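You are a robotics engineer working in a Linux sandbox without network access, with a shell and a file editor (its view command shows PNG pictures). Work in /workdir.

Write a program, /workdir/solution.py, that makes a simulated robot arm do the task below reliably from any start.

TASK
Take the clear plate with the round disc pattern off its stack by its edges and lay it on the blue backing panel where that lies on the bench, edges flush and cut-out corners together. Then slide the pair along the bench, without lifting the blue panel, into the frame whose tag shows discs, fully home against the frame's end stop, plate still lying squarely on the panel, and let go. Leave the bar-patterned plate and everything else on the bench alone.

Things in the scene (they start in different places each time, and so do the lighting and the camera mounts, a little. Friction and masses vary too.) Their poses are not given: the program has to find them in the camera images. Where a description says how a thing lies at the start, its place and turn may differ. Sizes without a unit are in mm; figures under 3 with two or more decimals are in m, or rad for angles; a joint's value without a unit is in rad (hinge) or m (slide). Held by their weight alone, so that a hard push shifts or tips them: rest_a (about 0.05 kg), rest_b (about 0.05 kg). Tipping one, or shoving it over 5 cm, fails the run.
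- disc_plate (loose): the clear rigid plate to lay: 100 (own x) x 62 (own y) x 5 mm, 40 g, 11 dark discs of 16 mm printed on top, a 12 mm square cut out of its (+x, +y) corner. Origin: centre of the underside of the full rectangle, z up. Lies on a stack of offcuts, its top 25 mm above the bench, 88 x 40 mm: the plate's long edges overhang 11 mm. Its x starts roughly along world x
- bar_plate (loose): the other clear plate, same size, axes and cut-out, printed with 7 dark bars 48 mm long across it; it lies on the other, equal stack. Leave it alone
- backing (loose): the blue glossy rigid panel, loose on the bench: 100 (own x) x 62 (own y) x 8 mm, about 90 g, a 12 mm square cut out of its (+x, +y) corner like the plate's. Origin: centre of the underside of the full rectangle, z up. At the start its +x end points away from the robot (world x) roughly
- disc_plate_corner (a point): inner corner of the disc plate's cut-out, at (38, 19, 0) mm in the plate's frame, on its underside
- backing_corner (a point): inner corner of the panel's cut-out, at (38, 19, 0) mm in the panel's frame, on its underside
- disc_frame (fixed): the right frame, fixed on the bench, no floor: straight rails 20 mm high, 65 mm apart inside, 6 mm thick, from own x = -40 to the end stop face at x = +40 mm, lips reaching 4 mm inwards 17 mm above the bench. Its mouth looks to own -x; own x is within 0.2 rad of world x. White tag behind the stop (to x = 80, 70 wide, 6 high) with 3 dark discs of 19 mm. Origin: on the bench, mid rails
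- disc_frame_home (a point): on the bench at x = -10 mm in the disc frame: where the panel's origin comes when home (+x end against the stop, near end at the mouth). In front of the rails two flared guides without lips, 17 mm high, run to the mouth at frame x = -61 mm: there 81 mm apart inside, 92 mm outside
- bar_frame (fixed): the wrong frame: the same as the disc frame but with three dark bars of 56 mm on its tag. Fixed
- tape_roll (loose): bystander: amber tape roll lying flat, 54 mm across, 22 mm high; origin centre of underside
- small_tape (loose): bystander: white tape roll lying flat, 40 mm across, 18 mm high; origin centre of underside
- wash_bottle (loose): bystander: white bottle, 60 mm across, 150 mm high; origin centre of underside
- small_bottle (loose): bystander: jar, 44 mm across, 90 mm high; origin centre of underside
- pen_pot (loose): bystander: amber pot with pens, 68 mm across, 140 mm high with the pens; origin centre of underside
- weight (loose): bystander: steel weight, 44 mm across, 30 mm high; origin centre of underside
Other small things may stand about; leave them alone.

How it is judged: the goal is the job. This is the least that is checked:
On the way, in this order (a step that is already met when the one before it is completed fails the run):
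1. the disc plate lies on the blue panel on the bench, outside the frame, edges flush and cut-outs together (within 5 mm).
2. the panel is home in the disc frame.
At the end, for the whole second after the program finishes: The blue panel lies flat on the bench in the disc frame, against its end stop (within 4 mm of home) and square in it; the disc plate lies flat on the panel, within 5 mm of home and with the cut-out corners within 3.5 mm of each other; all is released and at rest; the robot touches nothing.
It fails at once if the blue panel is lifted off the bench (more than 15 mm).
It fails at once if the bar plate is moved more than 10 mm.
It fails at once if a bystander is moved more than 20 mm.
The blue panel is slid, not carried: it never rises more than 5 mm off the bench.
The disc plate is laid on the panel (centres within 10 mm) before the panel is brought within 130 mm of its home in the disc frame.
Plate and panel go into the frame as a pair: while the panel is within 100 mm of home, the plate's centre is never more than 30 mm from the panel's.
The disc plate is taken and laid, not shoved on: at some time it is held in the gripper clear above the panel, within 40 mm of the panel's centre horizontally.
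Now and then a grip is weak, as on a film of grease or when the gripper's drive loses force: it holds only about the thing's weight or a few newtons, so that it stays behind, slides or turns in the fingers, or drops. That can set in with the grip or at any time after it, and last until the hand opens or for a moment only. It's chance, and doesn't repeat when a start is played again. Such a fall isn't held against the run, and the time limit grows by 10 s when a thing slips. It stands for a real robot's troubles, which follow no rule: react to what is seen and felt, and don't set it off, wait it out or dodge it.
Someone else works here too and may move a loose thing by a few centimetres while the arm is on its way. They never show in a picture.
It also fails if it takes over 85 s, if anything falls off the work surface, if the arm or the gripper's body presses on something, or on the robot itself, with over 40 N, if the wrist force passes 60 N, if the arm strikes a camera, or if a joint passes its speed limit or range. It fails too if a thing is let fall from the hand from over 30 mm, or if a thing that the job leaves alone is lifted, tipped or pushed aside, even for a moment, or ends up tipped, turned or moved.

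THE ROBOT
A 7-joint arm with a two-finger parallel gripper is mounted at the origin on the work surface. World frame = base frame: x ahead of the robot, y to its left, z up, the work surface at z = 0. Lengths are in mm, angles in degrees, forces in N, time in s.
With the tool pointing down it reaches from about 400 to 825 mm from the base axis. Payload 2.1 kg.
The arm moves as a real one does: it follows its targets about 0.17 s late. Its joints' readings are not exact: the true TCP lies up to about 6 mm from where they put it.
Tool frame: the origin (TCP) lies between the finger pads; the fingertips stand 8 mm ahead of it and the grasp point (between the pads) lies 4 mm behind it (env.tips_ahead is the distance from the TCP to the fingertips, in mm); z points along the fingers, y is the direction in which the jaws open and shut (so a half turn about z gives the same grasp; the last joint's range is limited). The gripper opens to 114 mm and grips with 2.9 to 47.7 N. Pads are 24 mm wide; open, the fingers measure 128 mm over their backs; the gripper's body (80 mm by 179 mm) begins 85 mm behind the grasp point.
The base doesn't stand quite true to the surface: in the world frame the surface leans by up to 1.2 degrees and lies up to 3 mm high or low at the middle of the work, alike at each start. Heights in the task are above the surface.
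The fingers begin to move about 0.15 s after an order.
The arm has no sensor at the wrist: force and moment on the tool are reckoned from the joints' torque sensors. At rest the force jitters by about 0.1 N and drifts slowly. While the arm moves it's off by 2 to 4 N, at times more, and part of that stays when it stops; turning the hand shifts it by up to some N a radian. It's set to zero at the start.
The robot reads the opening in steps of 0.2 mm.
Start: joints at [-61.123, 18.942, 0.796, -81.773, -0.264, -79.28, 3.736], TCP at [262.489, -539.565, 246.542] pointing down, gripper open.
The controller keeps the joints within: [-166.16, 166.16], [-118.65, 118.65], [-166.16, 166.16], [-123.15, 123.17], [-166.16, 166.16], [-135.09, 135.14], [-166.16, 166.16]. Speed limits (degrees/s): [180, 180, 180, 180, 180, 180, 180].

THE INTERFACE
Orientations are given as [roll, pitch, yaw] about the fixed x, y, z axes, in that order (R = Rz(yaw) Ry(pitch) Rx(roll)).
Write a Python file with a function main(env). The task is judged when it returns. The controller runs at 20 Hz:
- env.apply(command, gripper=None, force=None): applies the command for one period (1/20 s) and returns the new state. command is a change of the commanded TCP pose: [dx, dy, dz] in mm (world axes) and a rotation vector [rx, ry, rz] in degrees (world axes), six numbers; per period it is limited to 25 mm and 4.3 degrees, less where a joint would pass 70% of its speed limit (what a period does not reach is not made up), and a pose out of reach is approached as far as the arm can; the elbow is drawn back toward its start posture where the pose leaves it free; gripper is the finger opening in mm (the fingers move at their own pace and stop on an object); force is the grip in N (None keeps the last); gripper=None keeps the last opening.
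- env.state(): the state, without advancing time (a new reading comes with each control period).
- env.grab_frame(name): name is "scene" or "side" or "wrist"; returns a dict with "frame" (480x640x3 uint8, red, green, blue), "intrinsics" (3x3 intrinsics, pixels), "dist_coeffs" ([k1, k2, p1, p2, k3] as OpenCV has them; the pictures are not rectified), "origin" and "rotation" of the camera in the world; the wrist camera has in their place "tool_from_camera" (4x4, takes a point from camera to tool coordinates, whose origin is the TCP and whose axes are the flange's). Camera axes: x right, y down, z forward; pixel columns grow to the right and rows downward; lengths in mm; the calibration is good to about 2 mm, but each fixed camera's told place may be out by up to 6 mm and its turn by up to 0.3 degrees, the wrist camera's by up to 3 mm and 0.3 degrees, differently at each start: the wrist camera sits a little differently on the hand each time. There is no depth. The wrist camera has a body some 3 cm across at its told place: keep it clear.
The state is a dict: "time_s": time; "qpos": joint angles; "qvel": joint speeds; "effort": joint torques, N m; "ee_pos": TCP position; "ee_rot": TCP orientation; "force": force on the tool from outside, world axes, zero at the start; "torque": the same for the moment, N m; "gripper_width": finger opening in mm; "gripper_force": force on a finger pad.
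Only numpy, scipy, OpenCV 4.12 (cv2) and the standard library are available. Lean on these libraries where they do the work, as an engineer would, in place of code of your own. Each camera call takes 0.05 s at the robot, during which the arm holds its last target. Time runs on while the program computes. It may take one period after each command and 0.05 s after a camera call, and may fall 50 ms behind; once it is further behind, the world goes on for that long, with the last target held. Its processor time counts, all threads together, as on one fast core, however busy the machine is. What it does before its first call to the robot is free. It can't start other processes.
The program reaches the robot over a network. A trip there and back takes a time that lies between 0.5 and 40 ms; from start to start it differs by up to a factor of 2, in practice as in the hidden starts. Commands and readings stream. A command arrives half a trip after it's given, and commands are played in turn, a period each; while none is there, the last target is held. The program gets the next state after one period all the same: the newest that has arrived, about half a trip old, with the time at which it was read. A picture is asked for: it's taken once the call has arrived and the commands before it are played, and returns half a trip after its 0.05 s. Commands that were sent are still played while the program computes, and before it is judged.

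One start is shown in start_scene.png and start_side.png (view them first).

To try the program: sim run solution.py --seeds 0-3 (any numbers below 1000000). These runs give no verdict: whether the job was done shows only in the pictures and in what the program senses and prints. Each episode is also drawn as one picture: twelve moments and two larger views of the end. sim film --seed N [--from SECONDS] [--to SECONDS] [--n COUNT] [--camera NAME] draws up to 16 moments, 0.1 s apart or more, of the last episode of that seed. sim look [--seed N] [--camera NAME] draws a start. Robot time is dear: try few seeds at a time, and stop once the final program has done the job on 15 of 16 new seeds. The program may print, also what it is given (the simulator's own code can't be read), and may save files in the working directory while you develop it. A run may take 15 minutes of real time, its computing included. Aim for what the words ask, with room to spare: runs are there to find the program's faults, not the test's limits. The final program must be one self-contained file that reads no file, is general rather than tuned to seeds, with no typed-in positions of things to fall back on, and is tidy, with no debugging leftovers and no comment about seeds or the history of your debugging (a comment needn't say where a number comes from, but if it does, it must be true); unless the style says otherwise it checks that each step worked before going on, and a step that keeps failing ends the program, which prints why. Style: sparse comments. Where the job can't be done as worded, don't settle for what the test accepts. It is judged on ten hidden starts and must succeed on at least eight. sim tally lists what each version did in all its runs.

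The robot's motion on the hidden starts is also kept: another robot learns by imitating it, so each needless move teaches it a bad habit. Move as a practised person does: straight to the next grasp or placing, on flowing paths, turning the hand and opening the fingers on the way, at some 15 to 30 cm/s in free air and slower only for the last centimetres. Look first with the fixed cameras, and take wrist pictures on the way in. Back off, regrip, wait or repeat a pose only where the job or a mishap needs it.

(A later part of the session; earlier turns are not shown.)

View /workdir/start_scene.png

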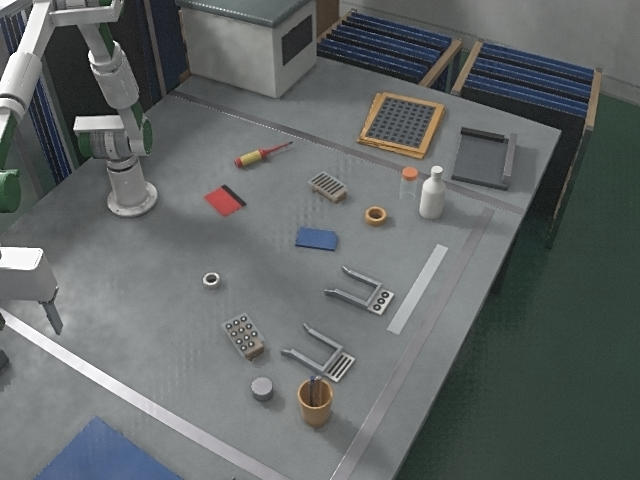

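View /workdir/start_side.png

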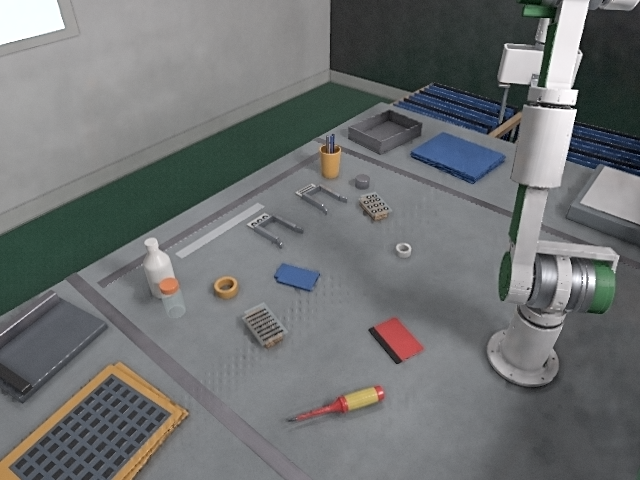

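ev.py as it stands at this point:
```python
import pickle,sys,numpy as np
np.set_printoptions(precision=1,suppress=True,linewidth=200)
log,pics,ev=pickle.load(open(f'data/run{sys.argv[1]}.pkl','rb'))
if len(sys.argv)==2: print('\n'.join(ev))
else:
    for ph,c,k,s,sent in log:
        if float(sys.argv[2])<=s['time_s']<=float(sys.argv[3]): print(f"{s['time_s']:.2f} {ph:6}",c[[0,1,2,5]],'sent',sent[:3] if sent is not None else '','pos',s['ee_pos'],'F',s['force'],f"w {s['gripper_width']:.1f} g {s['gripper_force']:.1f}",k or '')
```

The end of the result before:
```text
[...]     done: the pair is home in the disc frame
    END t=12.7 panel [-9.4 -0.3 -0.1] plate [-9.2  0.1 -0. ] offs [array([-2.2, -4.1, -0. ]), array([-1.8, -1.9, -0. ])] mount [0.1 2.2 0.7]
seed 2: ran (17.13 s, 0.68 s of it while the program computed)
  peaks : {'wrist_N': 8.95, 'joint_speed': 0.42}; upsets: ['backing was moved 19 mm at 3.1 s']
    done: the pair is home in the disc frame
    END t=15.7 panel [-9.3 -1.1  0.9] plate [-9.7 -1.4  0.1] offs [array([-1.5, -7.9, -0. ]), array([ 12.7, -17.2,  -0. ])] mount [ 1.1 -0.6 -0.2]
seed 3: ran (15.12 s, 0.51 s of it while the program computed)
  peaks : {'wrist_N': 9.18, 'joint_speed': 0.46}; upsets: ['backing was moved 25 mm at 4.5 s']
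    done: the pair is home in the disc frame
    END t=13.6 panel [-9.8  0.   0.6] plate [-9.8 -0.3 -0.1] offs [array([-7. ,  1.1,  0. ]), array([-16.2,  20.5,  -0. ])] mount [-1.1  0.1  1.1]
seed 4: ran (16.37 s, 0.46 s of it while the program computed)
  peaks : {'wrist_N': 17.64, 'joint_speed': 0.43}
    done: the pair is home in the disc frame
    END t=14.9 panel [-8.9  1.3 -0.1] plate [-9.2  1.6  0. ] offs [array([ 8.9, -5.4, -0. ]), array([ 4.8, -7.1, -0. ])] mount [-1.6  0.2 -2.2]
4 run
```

```bash
cd /workdir; python3 ev.py 2; python3 ev.py 4;  python3 ev.py 4 4.4 15 | cut -c1-150 | awk 'NR%2==0'; ls pics | tail -4
```

```bash
cd /workdir; cp $(ls -t pics/film_*_4.png | head -1) m.png
```

View /workdir/m.png

```text
0.00 == __init__
0.88 == take
3.91   look True [349.3 262.6  18.9  -0.5   0.5   5. ] hand [365.9 160.1 103.5  -0.1   3.4  -1.7]
4.22   look True [349.5 259.2  20.5  -0.3   0.3   4.7] hand [354.3 235.9  85.8  -0.1   3.7   3.6]
4.54   look True [349.6 258.5  20.3  -0.3   0.3   4.6] hand [350.7 261.6  61.5   0.1   3.7   4.9]
4.84 == grip
5.19 == lay
6.32   look True [384.8 184.   50.1  -0.1  -0.1   2.3] hand [383.1 183.4  58.3   0.1   3.7   2.3]
6.32   see_panel False 
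6.53   look True [400.  138.6  50.   -0.1   0.    0.4] hand [398.3 138.   58.2   0.    3.9   0.4]
6.53   see_panel True [437.1  66.1  -2.7] z -3.6 misfit 83.8 inframe [-270.5  219.5    0.9]
6.85   look True [424.6  84.1  49.6  -0.2  -0.1  -1.4] hand [422.8  83.6  57.7   0.1   3.8  -1.5]
6.85   see_panel True [436.9  68.4  -2.7] z -2.6 misfit 44.2 inframe [-270.8  221.8    0.9]
7.17   look True [437.8  69.1  34.7  -0.2  -0.   -2.7] hand [436.   68.6  42.8   0.1   3.8  -2.8]
7.17   see_panel True [436.   68.8  -2.8] z -4.7 misfit 31.4 inframe [-271.7  222.2    0.8]
7.47 == feel
7.89   look True [436.4  68.4   4.7  -0.2   0.1  -3.1] hand [434.6  68.   12.6  -0.    4.   -3.1]
7.89   see_panel True [437.2  68.7  -2.8] z -3.5 misfit 0.9 inframe [-270.5  222.2    0.8]
7.89   see_frame False 
7.89 == slide
7.89 == pinch
8.49 == grip
9.32   look True [443.1  56.1   4.7  -0.1   0.4  -3.4] hand [443.3  55.5   7.   -0.    0.2  -3.1]
9.32   see_frame False 
9.78   look True [480.9  -2.9   5.   -0.2   0.2  -4.2] hand [481.1  -3.5   7.2   0.    0.1  -3.9]
9.78   see_frame False 
10.25   look True [523.1 -70.7   5.3  -0.2   0.2  -5.2] hand [523.3 -71.3   7.6  -0.   -0.   -4.9]
10.25   see_frame False 
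10.57   look True [ 552.7 -116.     5.7   -0.2    0.3   -5.8] hand [ 552.8 -116.7    8.    -0.    -0.    -5.5]
10.57   see_frame True [ 691.  -173.7   -5.4] prior [ 693.3 -170.    -3.6]
11.04   look True [ 585.2 -157.6    6.    -0.1    0.3   -6.7] hand [ 585.4 -158.2    8.3   -0.     0.    -6.4]
11.04   see_frame True [ 691.8 -173.    -5.7] prior [ 693.3 -170.    -3.6]
11.56   look True [ 609.8 -166.     6.1   -0.2    0.3   -5.7] hand [ 610.  -166.7    8.5   -0.     0.1   -5.5]
11.56   see_panel True [ 610.1 -166.2   -5.5] z -2.3 misfit 0.5 inframe [-82.   -1.3   0.2]
11.56   see_frame True [ 691.5 -172.6   -5.6] prior [ 693.3 -170.    -3.6]
11.56 == push
14.21 == feel
15.68   look True [ 681.  -172.7    6.4    0.5    0.1   -5.5] hand [ 614.1 -165.2   58.8   -0.    -0.2   -5.8]
15.68   see_panel True [ 681.5 -172.4   -4.7] z -2.5 misfit 0.9 inframe [-10.   -0.8   0.9]
15.68   see_frame True [ 690.8 -172.2   -5.6] prior [ 693.3 -170.    -3.6]
0.00 == __init__
0.64 == take
3.71   look True [571.2 229.8  21.8  -0.4   0.  -26.5] hand [525.7 137.3 103.6  -0.1  -0.2 -30.1]
4.03   look True [570.3 229.   20.9  -0.6   0.6 -26.5] hand [556.6 206.9  87.1   0.   -0.2 -26.8]
4.34   look True [570.4 228.   21.3   0.    0.3 -26.7] hand [570.9 226.3  61.5  -0.   -0.1 -26.9]
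4.64 == grip
4.99 == lay
6.56   look True [553.2  38.8  51.7   0.3   0.    6.7] hand [552.6  38.4  58.7   0.1  -0.2   6.5]
6.56   see_panel True [533.4 -76.8  22.7] z -4.5 misfit 125.2 inframe [-136.1   99.6   22.5]
6.88   look True [544.1 -34.4  50.6   0.3   0.1  18.2] hand [543.6 -35.   57.6   0.   -0.3  18.1]
6.88   see_panel True [533.5 -75.8  22.3] z -3.8 misfit 46.4 inframe [-136.   100.6   22. ]
7.19   look True [537.1 -72.4  41.6   0.1  -0.   22.2] hand [536.6 -73.   48.6  -0.2  -0.4  22. ]
7.19   see_panel True [533.9 -73.7  22.7] z -3.7 misfit 37.4 inframe [-135.6  102.7   22.4]
7.54 == feel
8.00   look True [533.9 -73.9   5.1   0.1   0.7  22.5] hand [533.5 -74.5  12.2  -0.1  -0.   22.4]
8.00   see_panel True [534.4 -73.8  22.5] z -2.9 misfit 0.5 inframe [-133.   103.5   22.3]
8.00   see_frame False 
8.00 == slide
8.00 == pinch
8.55 == grip
9.22   look True [534.7 -76.3   5.5  -0.    0.4  21.4] hand [535.  -76.7   7.6   0.   -0.   21.2]
9.22   see_frame False 
9.53   look True [ 536.2 -105.     5.5    0.     0.4   13.6] hand [ 536.4 -105.4    7.6    0.     0.    13.4]
9.53   see_frame False 
9.84   look True [ 541.5 -144.5    5.7   -0.1    0.3    4.2] hand [ 541.6 -144.9    7.8    0.     0.1    4. ]
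9.84   see_frame True [ 666.6 -179.4   -0.8] prior [ 667.9 -176.6    0.3]
10.31   look True [ 566.6 -177.4    5.9   -0.1    0.4   -1.4] hand [ 566.7 -177.7    8.1   -0.     0.1   -1.5]
10.31   see_frame True [ 666.9 -178.1   -0.3] prior [ 667.9 -176.6    0.3]
10.72   look True [ 577.1 -178.2    6.     0.1    0.3   -1.4] hand [ 577.4 -178.6    7.9    0.1    1.1   -1.5]
10.72   see_panel True [ 577.2 -178.3   -1.4] z -2.2 misfit 0.2 inframe [-89.7  -0.6  -1.1]
10.72   see_frame True [ 666.5 -178.    -0.5] prior [ 667.9 -176.6    0.3]
10.72 == push
13.47 == feel
14.94   look True [ 656.3 -176.3    6.6    0.4    0.4   -0.7] hand [ 589.1 -176.7   59.     0.    -0.3   -0.7]
14.94   see_panel True [ 656.6 -176.6   -0.9] z -3.2 misfit 1.9 inframe [-9.9  1.2 -0.3]
14.94   see_frame True [ 665.5 -178.    -0.8] prior [ 667.9 -176.6    0.3]
4.49 take   [ 0.  -0.3 -1.4 -0. ] sent [570.4 228.4  32.2] pos [572.2 226.4  43.1] F [ 3.9 -1.2 -0.3] w 76.1 g 0.0 
4.59 take   [ 0.  -0.  -0.2 -0. ] sent [570.4 228.   30.1] pos [571.6 227.4  35.5] F [ 3.2 -0.2  0.6] w 76.1 g 0.0 
4.69 grip   [0. 0. 0. 0.] sent [570.4 228.   29.8] pos [571.1 227.4  31.9] F [ 3.6 -1.   0.1] w 76.1 g 0.0 {'gripper': 48.0, 'force': 20.0}
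4.79 grip   [0. 0. 0. 0.] sent [570.4 228.   29.8] pos [570.5 227.5  30.4] F [ 3.9 -1.7  1.2] w 76.1 g 0.0 
4.89 grip   [0. 0. 0. 0.] sent [570.4 228.   29.8] pos [569.5 227.5  29.4] F [ 4.  -0.8  0.8] w 68.5 g 0.0 
4.99 grip   [0. 0. 0. 0.] sent [570.4 228.   29.8] pos [569.1 227.4  29. ] F [ 4.3 -0.6  1.5] w 61.8 g 20.0 
5.09 lay    [0.  0.  1.1 0. ] sent [570.4 228.   30. ] pos [569.1 227.5  29. ] F [ 3.8 -0.5  0.5] w 61.8 g 20.0 
5.19 lay    [0.  0.  4.1 0. ] sent [570.4 228.   33.7] pos [569.2 227.6  29.6] F [ 4.1 -0.7  0.2] w 61.8 g 20.0 
5.29 lay    [-0.  -0.   5.2  0. ] sent [570.4 228.   42.9] pos [568.9 227.6  31.8] F [ 4.  -1.1 -0.3] w 61.8 g 20.0 
5.39 lay    [-0.1 -0.8  2.8  0.1] sent [570.4 227.8  52.4] pos [569.1 227.5  39.3] F [ 2.7 -0.4 -1.3] w 61.8 g 20.0 
5.49 lay    [-0.3 -3.2  0.3  0.5] sent [570.1 225.2  56.6] pos [570.  227.7  48.4] F [ 4.1 -0.8 -0.9] w 61.8 g 20.0 
5.59 lay    [-0.7 -6.7  0.   1.1] sent [569.2 217.1  56.8] pos [569.4 227.3  53.8] F [ 3.6 -0.5 -2.1] w 61.8 g 20.0 
5.69 lay    [-1.1 -9.9  0.   1.7] sent [567.6 202.   56.8] pos [569.  224.9  57.4] F [ 4.   0.8 -0.7] w 61.8 g 20.0 
5.79 lay    [ -1.3 -12.    0.    2. ] sent [565.3 180.9  56.8] pos [567.9 210.4  58.2] F [ 3.5  0.4 -0.4] w 61.8 g 20.0 
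5.89 lay    [ -1.3 -12.4   0.    2.1] sent [562.7 156.5  56.8] pos [566.3 190.5  58.4] F [ 3.  -0.3 -0.3] w 61.8 g 20.0 
5.99 lay    [ -1.3 -12.4   0.    2.1] sent [560.  131.7  56.8] pos [564.4 167.1  58.5] F [ 4.2  0.4 -1.1] w 61.8 g 20.0 
6.09 lay    [ -1.3 -12.4   0.    2.1] sent [557.3 106.8  56.8] pos [562.3 142.4  58.6] F [ 4.9 -0.  -0.7] w 61.8 g 20.0 
6.19 lay    [ -1.3 -12.4   0.    2.1] sent [554.6  82.   56.8] pos [560.  117.5  58.6] F [ 4.6 -0.3 -0.4] w 61.8 g 20.0 
6.29 lay    [ -1.3 -12.4   0.    2.1] sent [552.   57.1  56.8] pos [557.7  92.4  58.7] F [ 5.4 -0.7  0.1] w 61.8 g 20.0 
6.39 lay    [ -1.3 -12.4   0.    2.1] sent [549.3  32.2  56.8] pos [555.3  67.2  58.7] F [ 5.4 -0.8 -0.8] w 61.8 g 20.0 
6.49 lay    [ -1.3 -12.4   0.    2.1] sent [546.6   7.4  56.8] pos [552.9  42.1  58.7] F [ 5.9 -0.3 -0.3] w 61.8 g 20.0 
6.66 lay    [ -2.9 -16.4  -0.6   2.3] sent [542.1 -28.8  56.5] pos [548.5   0.9  58.8] F [ 6.1 -0.8 -0.2] w 61.8 g 20.0 
6.76 lay    [-1.9 -8.3 -0.7  1. ] sent [536.8 -55.6  55.2] pos [545.9 -19.1  58.1] F [ 7.2 -0.1 -0.6] w 61.8 g 20.0 
6.92 lay    [-0.8 -6.3 -4.5  1. ] sent [533.8 -69.9  53.7] pos [538.1 -61.   56.6] F [ 6.5 -1.9 -0.2] w 61.8 g 20.0 
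7.03 lay    [ 0.   0.1 -4.2 -0.1] sent [533.  -76.7  45.9] pos [535.1 -68.9  54.9] F [6.  0.1 0.1] w 61.8 g 20.0 
7.12 lay    [ 0.   0.  -5.1 -0. ] sent [533.  -76.4  36.9] pos [536.5 -72.8  49.9] F [ 7.6 -0.3  0.3] w 61.8 g 20.0 
7.29 lay    [ 0.1  0.6 -3.3  0.1] sent [533.1 -75.9  21.2] pos [535.  -73.7  35.7] F [ 8.7 -0.3  1.2] w 61.8 g 20.0 
7.39 lay    [ 0.1  0.3 -1.4  0.1] sent [533.3 -74.7  15.5] pos [534.1 -74.   25.4] F [ 7.2 -0.1 -0.1] w 61.8 g 20.0 
7.49 lay    [ 0.   0.  -0.2  0. ] sent [533.4 -74.3  13.4] pos [533.6 -74.8  18.3] F [ 6.4 -0.5 -1. ] w 61.8 g 20.0 
7.59 feel   [ 0.   0.  -0.3  0. ] sent [533.4 -74.3  13.2] pos [533.6 -75.   15. ] F [ 6.2 -0.5 -0.8] w 61.8 g 20.0 
7.69 feel   [ 0.   0.  -0.5  0. ] sent [533.4 -74.3  12.5] pos [534.  -74.7  13.7] F [ 6.8 -0.9 -0.8] w 61.8 g 20.0 
7.79 feel   [ 0.   0.  -0.5  0. ] sent [533.4 -74.3  11.5] pos [533.6 -74.6  12.6] F [ 7.7 -0.3 -0.1] w 61.8 g 20.7 
7.89 feel   [ 0.   0.  -0.5  0. ] sent [533.4 -74.3  10.6] pos [533.6 -74.5  12.2] F [8.  0.  4.7] w 61.8 g 20.0 
8.05 pinch  [0. 0. 0. 0.] sent [533.4 -74.3  12.2] pos [533.5 -74.4  12.2] F [8.2 0.1 5. ] w 61.8 g 20.0 
8.15 pinch  [0. 0. 0. 0.] sent [533.4 -74.3  12.2] pos [531.5 -73.9  11.4] F [ 7.7 -0.2 -0.2] w 68.1 g 0.0 
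8.25 pinch  [ 0.1  0.  -0.4 -0. ] sent [533.4 -74.3  12.2] pos [531.3 -73.9  11. ] F [ 8.2  0.3 -0.1] w 69.8 g 0.0 
8.35 pinch  [ 0.2  0.1 -1.2 -0. ] sent [533.7 -74.2  10.9] pos [532.4 -74.1  11. ] F [ 7.3  0.3 -0. ] w 70.0 g 0.0 
8.45 pinch  [ 0.2  0.1 -0.8 -0. ] sent [534.2 -73.9   8.6] pos [533.2 -74.   10.1] F [ 7.1  0.3 -0.4] w 70.0 g 0.0 
8.55 pinch  [ 0.  0. -0. -0.] sent [534.4 -73.8   7.6] pos [533.7 -73.8   8.7] F [ 7.7 -0.2 -0.3] w 70.0 g 0.0 
8.65 grip   [0. 0. 0. 0.] sent [534.4 -73.8   7.6] pos [534.  -73.8   7.8] F [ 7.5 -1.   0. ] w 70.0 g 0.0 
8.75 grip   [0. 0. 0. 0.] sent [534.4 -73.8   7.6] pos [534.2 -73.7   7.6] F [ 7.3 -1.1 -0.2] w 67.7 g 0.0 
8.85 grip   [0. 0. 0. 0.] sent [534.4 -73.8   7.6] pos [534.3 -73.8   7.5] F [ 7.1 -1.4 -0.1] w 62.0 g 12.0 
8.95 slide  [ 0.  -1.  -0.  -0.3] sent [534.4 -74.5   7.6] pos [534.3 -73.8   7.6] F [ 7.1 -1.5  0.3] w 62.0 g 12.0 
9.05 slide  [ 0.1 -2.8 -0.  -0.8] sent [534.5 -77.4   7.5] pos [534.3 -73.8   7.6] F [ 6.8 -1.3  0.3] w 62.0 g 12.0 
9.15 slide  [ 0.2 -4.4 -0.  -1.2] sent [534.8 -83.8   7.4] pos [534.9 -75.9   7.6] F [7.2 1.2 1.5] w 62.0 g 12.0 
9.32 slide  [ 0.4 -6.7 -0.  -1.8] sent [ 535.6 -101.5    7.3] pos [535.4 -84.9   7.6] F [6.1 1.4 1.2] w 62.0 g 12.0 
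9.42 slide  [ 0.6 -6.  -0.  -1.5] sent [ 536.5 -114.3    7.3] pos [536.4 -97.3   7.6] F [5.7 0.7 1.9] w 62.0 g 12.0 
9.57 slide  [  2.2 -14.1  -0.   -3.3] sent [ 537.8 -126.7    7.3] pos [ 536.8 -118.5    7.7] F [ 6.6 -1.   2.5] w 62.0 g 12.0 
9.68 slide  [ 1.7 -5.2  0.  -1.1] sent [ 541.4 -146.8    7.3] pos [ 538.5 -129.4    7.7] F [6.2 1.4 3.3] w 62.0 g 12.0 
9.78 slide  [ 2.5 -3.9  0.  -0.7] sent [ 545.  -156.4    7.3] pos [ 541.1 -143.2    7.7] F [5.2 1.  4.1] w 62.0 g 12.0 
9.94 slide  [ 3.7 -3.3  0.1 -0.5] sent [ 554.8 -168.5    7.3] pos [ 546.4 -158.3    7.8] F [3.6 1.2 6.5] w 62.0 g 12.0 
10.04 slide  [ 3.3 -1.8  0.1 -0.2] sent [ 561.9 -174.3    7.5] pos [ 553.5 -166.     7.9] F [3.  1.1 4.8] w 62.0 g 12.0 
10.14 slide  [ 2.8 -0.6  0.1  0.1] sent [ 568.4 -177.1    7.6] pos [ 560.1 -172.7    8. ] F [3.5 0.3 6.5] w 62.0 g 12.0 
10.24 slide  [ 2.3 -0.3  0.1  0.1] sent [ 573.7 -178.1    7.7] pos [ 566.  -177.3    8.1] F [3.5 0.2 4.2] w 62.0 g 12.0 
10.41 slide  [2.3 0.1 0.1 0.2] sent [ 581.3 -178.5    7.8] pos [ 571.9 -180.1    8.1] F [-0.7 -0.1  7.9] w 62.0 g 12.0 
10.51 slide  [1.3 0.1 0.1 0.1] sent [ 585.8 -178.2    8. ] pos [ 576.9 -178.7    8.1] F [1.2 0.7 5.4] w 62.0 g 12.0 
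10.61 slide  [0.2 0.  0.2 0. ] sent [ 587.9 -178.1    8.2] pos [ 577.3 -178.6    8. ] F [-5.1  2.9 12.6] w 62.0 g 12.0 
10.78 push   [0. 0. 0. 0.] sent [ 588.1 -178.1    8.6] pos [ 578.3 -178.6    7.7] F [-8.3  1.7  4.3] w 62.0 g 1.2 
10.88 push   [-0.1  0.  -0.  -0. ] sent [ 588.1 -178.1    8.6] pos [ 588.3 -179.9    7.7] F [ 4.9 -0.4  0.4] w 71.2 g 0.0 
10.97 push   [-1.1  0.  -0.  -0. ] sent [ 587.6 -178.1    8.6] pos [ 588.1 -179.5    7.7] F [ 4.8 -0.1  0.1] w 75.5 g 0.0 
11.07 push   [-3.3  0.  -0.  -0. ] sent [ 584.3 -178.     8.6] pos [ 588.1 -179.2    7.6] F [ 5.1 -0.6  0.4] w 75.9 g 0.0 
11.18 push   [-5.6  0.  -0.  -0. ] sent [ 576.6 -178.     8.5] pos [ 585.4 -178.9    7.1] F [ 7.4 -1.   0.7] w 76.1 g 0.2 
11.28 push   [-7.3  0.  -0.  -0. ] sent [ 564.4 -177.9    8.5] pos [ 577.6 -177.7    7.1] F [ 5.9 -0.9  0.3] w 76.1 g 0.0 
11.38 push   [-7.7  0.  -0.  -0. ] sent [ 549.4 -177.9    8.5] pos [ 566.  -176.7    7.4] F [5.5 0.2 0.7] w 76.1 g 0.0 
11.47 push   [-6.7  0.  -0.  -0. ] sent [ 534.4 -177.8    8.4] pos [ 552.2 -176.9    7.8] F [ 6.6 -0.7 -0. ] w 76.1 g 0.0 
11.57 push   [-4.6  0.  -0.  -0. ] sent [ 522.  -177.7    8.4] pos [ 538.1 -177.     7.9] F [ 6.1 -1.2 -1. ] w 76.1 g 0.0 
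11.68 push   [-2.2  0.  -0.  -0. ] sent [ 514.1 -177.7    8.4] pos [ 525.4 -177.     8.1] F [ 6.7 -1.  -0.2] w 76.1 g 0.0 
11.78 push   [-0.5  0.  -0.  -0. ] sent [ 510.7 -177.6    8.3] pos [ 515.6 -177.1    8.1] F [ 6.1 -0.6 -0.4] w 76.1 g 0.0 {'gripper': 40.0, 'force': N
11.88 push   [-0.  0. -0. -0.] sent [ 510.1 -177.6    8.3] pos [ 511.7 -178.2    8.3] F [ 5.9 -1.5 -0. ] w 76.1 g 0.0 
11.97 push   [0. 0. 0. 0.] sent [ 510.1 -177.6    8.3] pos [ 510.1 -178.6    8.3] F [ 6.3 -0.8 -0.2] w 68.5 g 0.0 
12.07 push   [0. 0. 0. 0.] sent [ 510.1 -177.6    8.3] pos [ 510.  -178.4    8.3] F [ 6.4 -0.9  0. ] w 55.9 g 0.0 
12.18 push   [0.2 0.  0.  0. ] sent [ 510.1 -177.6    8.3] pos [ 510.5 -178.6    8.3] F [ 6.3 -0.3 -0.2] w 43.5 g 0.0 
12.28 push   [1.1 0.  0.  0. ] sent [ 510.9 -177.6    8.3] pos [ 511.4 -178.8    8.3] F [ 6.1 -0.6 -0.3] w 40.4 g 0.0 
12.38 push   [2.4 0.  0.  0. ] sent [ 513.7 -177.6    8.3] pos [ 510.6 -178.6    8.3] F [ 5.8 -0.2  0.7] w 40.0 g 0.0 
12.47 push   [3.7 0.  0.  0. ] sent [ 519.1 -177.6    8.3] pos [ 510.4 -178.4    9.1] F [ 5.3 -0.7 -0.5] w 40.0 g 0.0 
12.57 push   [4.5 0.  0.  0. ] sent [ 527.  -177.6    8.3] pos [ 516.2 -178.6    9.4] F [ 1.3 -0.9  1.5] w 40.0 g 1.2 
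12.68 push   [4.7 0.  0.  0. ] sent [ 536.2 -177.5    8.3] pos [ 525.1 -178.6    9.1] F [ 4.2 -1.1  0.2] w 40.0 g 0.1 
12.78 push   [4.7 0.  0.  0. ] sent [ 545.7 -177.5    8.3] pos [ 534.5 -178.     8.9] F [ 4.2 -2.3  1. ] w 40.0 g 0.2 
12.88 push   [4.7 0.  0.  0. ] sent [ 555.2 -177.4    8.3] pos [ 544.1 -177.7    8.6] F [ 3.5 -0.4 -0.2] w 40.0 g 0.2 
12.97 push   [4.7 0.  0.  0. ] sent [ 564.7 -177.4    8.3] pos [ 553.6 -177.5    8.4] F [ 4.2 -1.3  1. ] w 40.0 g 0.2 
13.07 push   [4.4 0.  0.  0. ] sent [ 574.1 -177.3    8.3] pos [ 563.2 -177.4    8.4] F [ 4.4 -0.2  0.6] w 40.0 g 0.2 
13.18 push   [3.4 0.  0.  0. ] sent [ 582.5 -177.3    8.3] pos [ 572.4 -177.3    8.3] F [ 4.3 -0.9  0.8] w 40.0 g 0.2 
13.28 push   [2.1 0.  0.  0. ] sent [ 588.6 -177.3    8.3] pos [ 580.6 -177.2    8.3] F [ 4.6 -0.8  0.9] w 40.0 g 0.2 
13.38 push   [0.9 0.  0.  0. ] sent [ 592.1 -177.3    8.3] pos [ 586.8 -177.2    8.3] F [ 4.2 -0.7  1.3] w 40.0 g 0.2 
13.47 push   [0.1 0.  0.  0. ] sent [ 593.4 -177.3    8.3] pos [ 590.6 -177.2    8.3] F [ 4.4 -0.9  0.1] w 40.0 g 0.2 
13.57 feel   [ 0.6 -0.   0.   0. ] sent [ 593.9 -177.3    8.3] pos [ 592.4 -177.2    8.3] F [ 4.2 -1.3  0. ] w 40.0 g 0.2 
13.68 feel   [ 0.6 -0.   0.   0. ] sent [ 595.2 -177.3    8.3] pos [ 593.6 -177.2    8.3] F [ 3.9 -0.7  0.3] w 40.0 g 0.2 
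13.78 feel   [ 0.6 -0.   0.   0. ] sent [ 596.4 -177.3    8.3] pos [ 595.  -176.8    8.3] F [ 4.  -1.3 -0.3] w 40.0 g 0.2 
13.88 feel   [ 0.6 -0.   0.   0. ] sent [ 597.7 -177.3    8.3] pos [ 595.6 -176.6    8.3] F [ 3.3 -1.3  0.8] w 40.0 g 0.9 
13.97 feel   [ 0.6 -0.   0.   0. ] sent [ 598.9 -177.3    8.3] pos [ 595.6 -176.7    8.3] F [ 1.4 -0.4  2.9] w 40.0 g 2.0 
14.07 push   [-4.7  0.   0.   0. ] sent [ 600.2 -177.3    8.3] pos [ 595.7 -176.7    8.2] F [-1.   0.1  5.8] w 40.0 g 3.3 
14.18 push   [-1.8  0.   0.   0. ] sent [ 594.6 -177.3    8.3] pos [ 595.7 -176.7    8.2] F [-0.7  0.7  6.2] w 40.0 g 3.2 
14.28 push   [-1.8  0.   1.6  0. ] sent [ 590.5 -177.2    8.9] pos [ 595.6 -176.8    7.7] F [2.1 0.5 3.2] w 40.0 g 1.6 
14.38 push   [-0.1  0.   5.   0. ] sent [ 587.8 -177.2   13.7] pos [ 595.3 -176.9    8.3] F [ 5.4 -0.7 -0.1] w 40.0 g 0.0 
14.47 push   [0.  0.  7.5 0. ] sent [ 587.7 -177.2   25.2] pos [ 592.7 -176.5   13.6] F [ 5.8 -0.7 -0.8] w 40.0 g 0.0 
14.57 push   [0.  0.  7.4 0. ] sent [ 587.7 -177.2   40.5] pos [ 589.3 -176.    23.4] F [ 5.8 -1.9 -0.7] w 40.0 g 0.0 
14.68 push   [0.  0.  4.6 0. ] sent [ 587.7 -177.2   54.1] pos [ 586.  -175.3   36.8] F [ 4.8 -1.  -1. ] w 40.0 g 0.0 
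14.78 push   [0.  0.  1.4 0. ] sent [ 587.7 -177.2   61.6] pos [ 587.4 -175.9   50. ] F [ 5.4 -1.8 -0. ] w 40.0 g 0.0 
14.88 push   [0. 0. 0. 0.] sent [ 587.7 -177.2   63.3] pos [ 589.3 -176.7   58.4] F [ 5.2 -0.9 -0.5] w 40.0 g 0.0 
look_5.png
look_6.png
look_7.png
look_8.png
```

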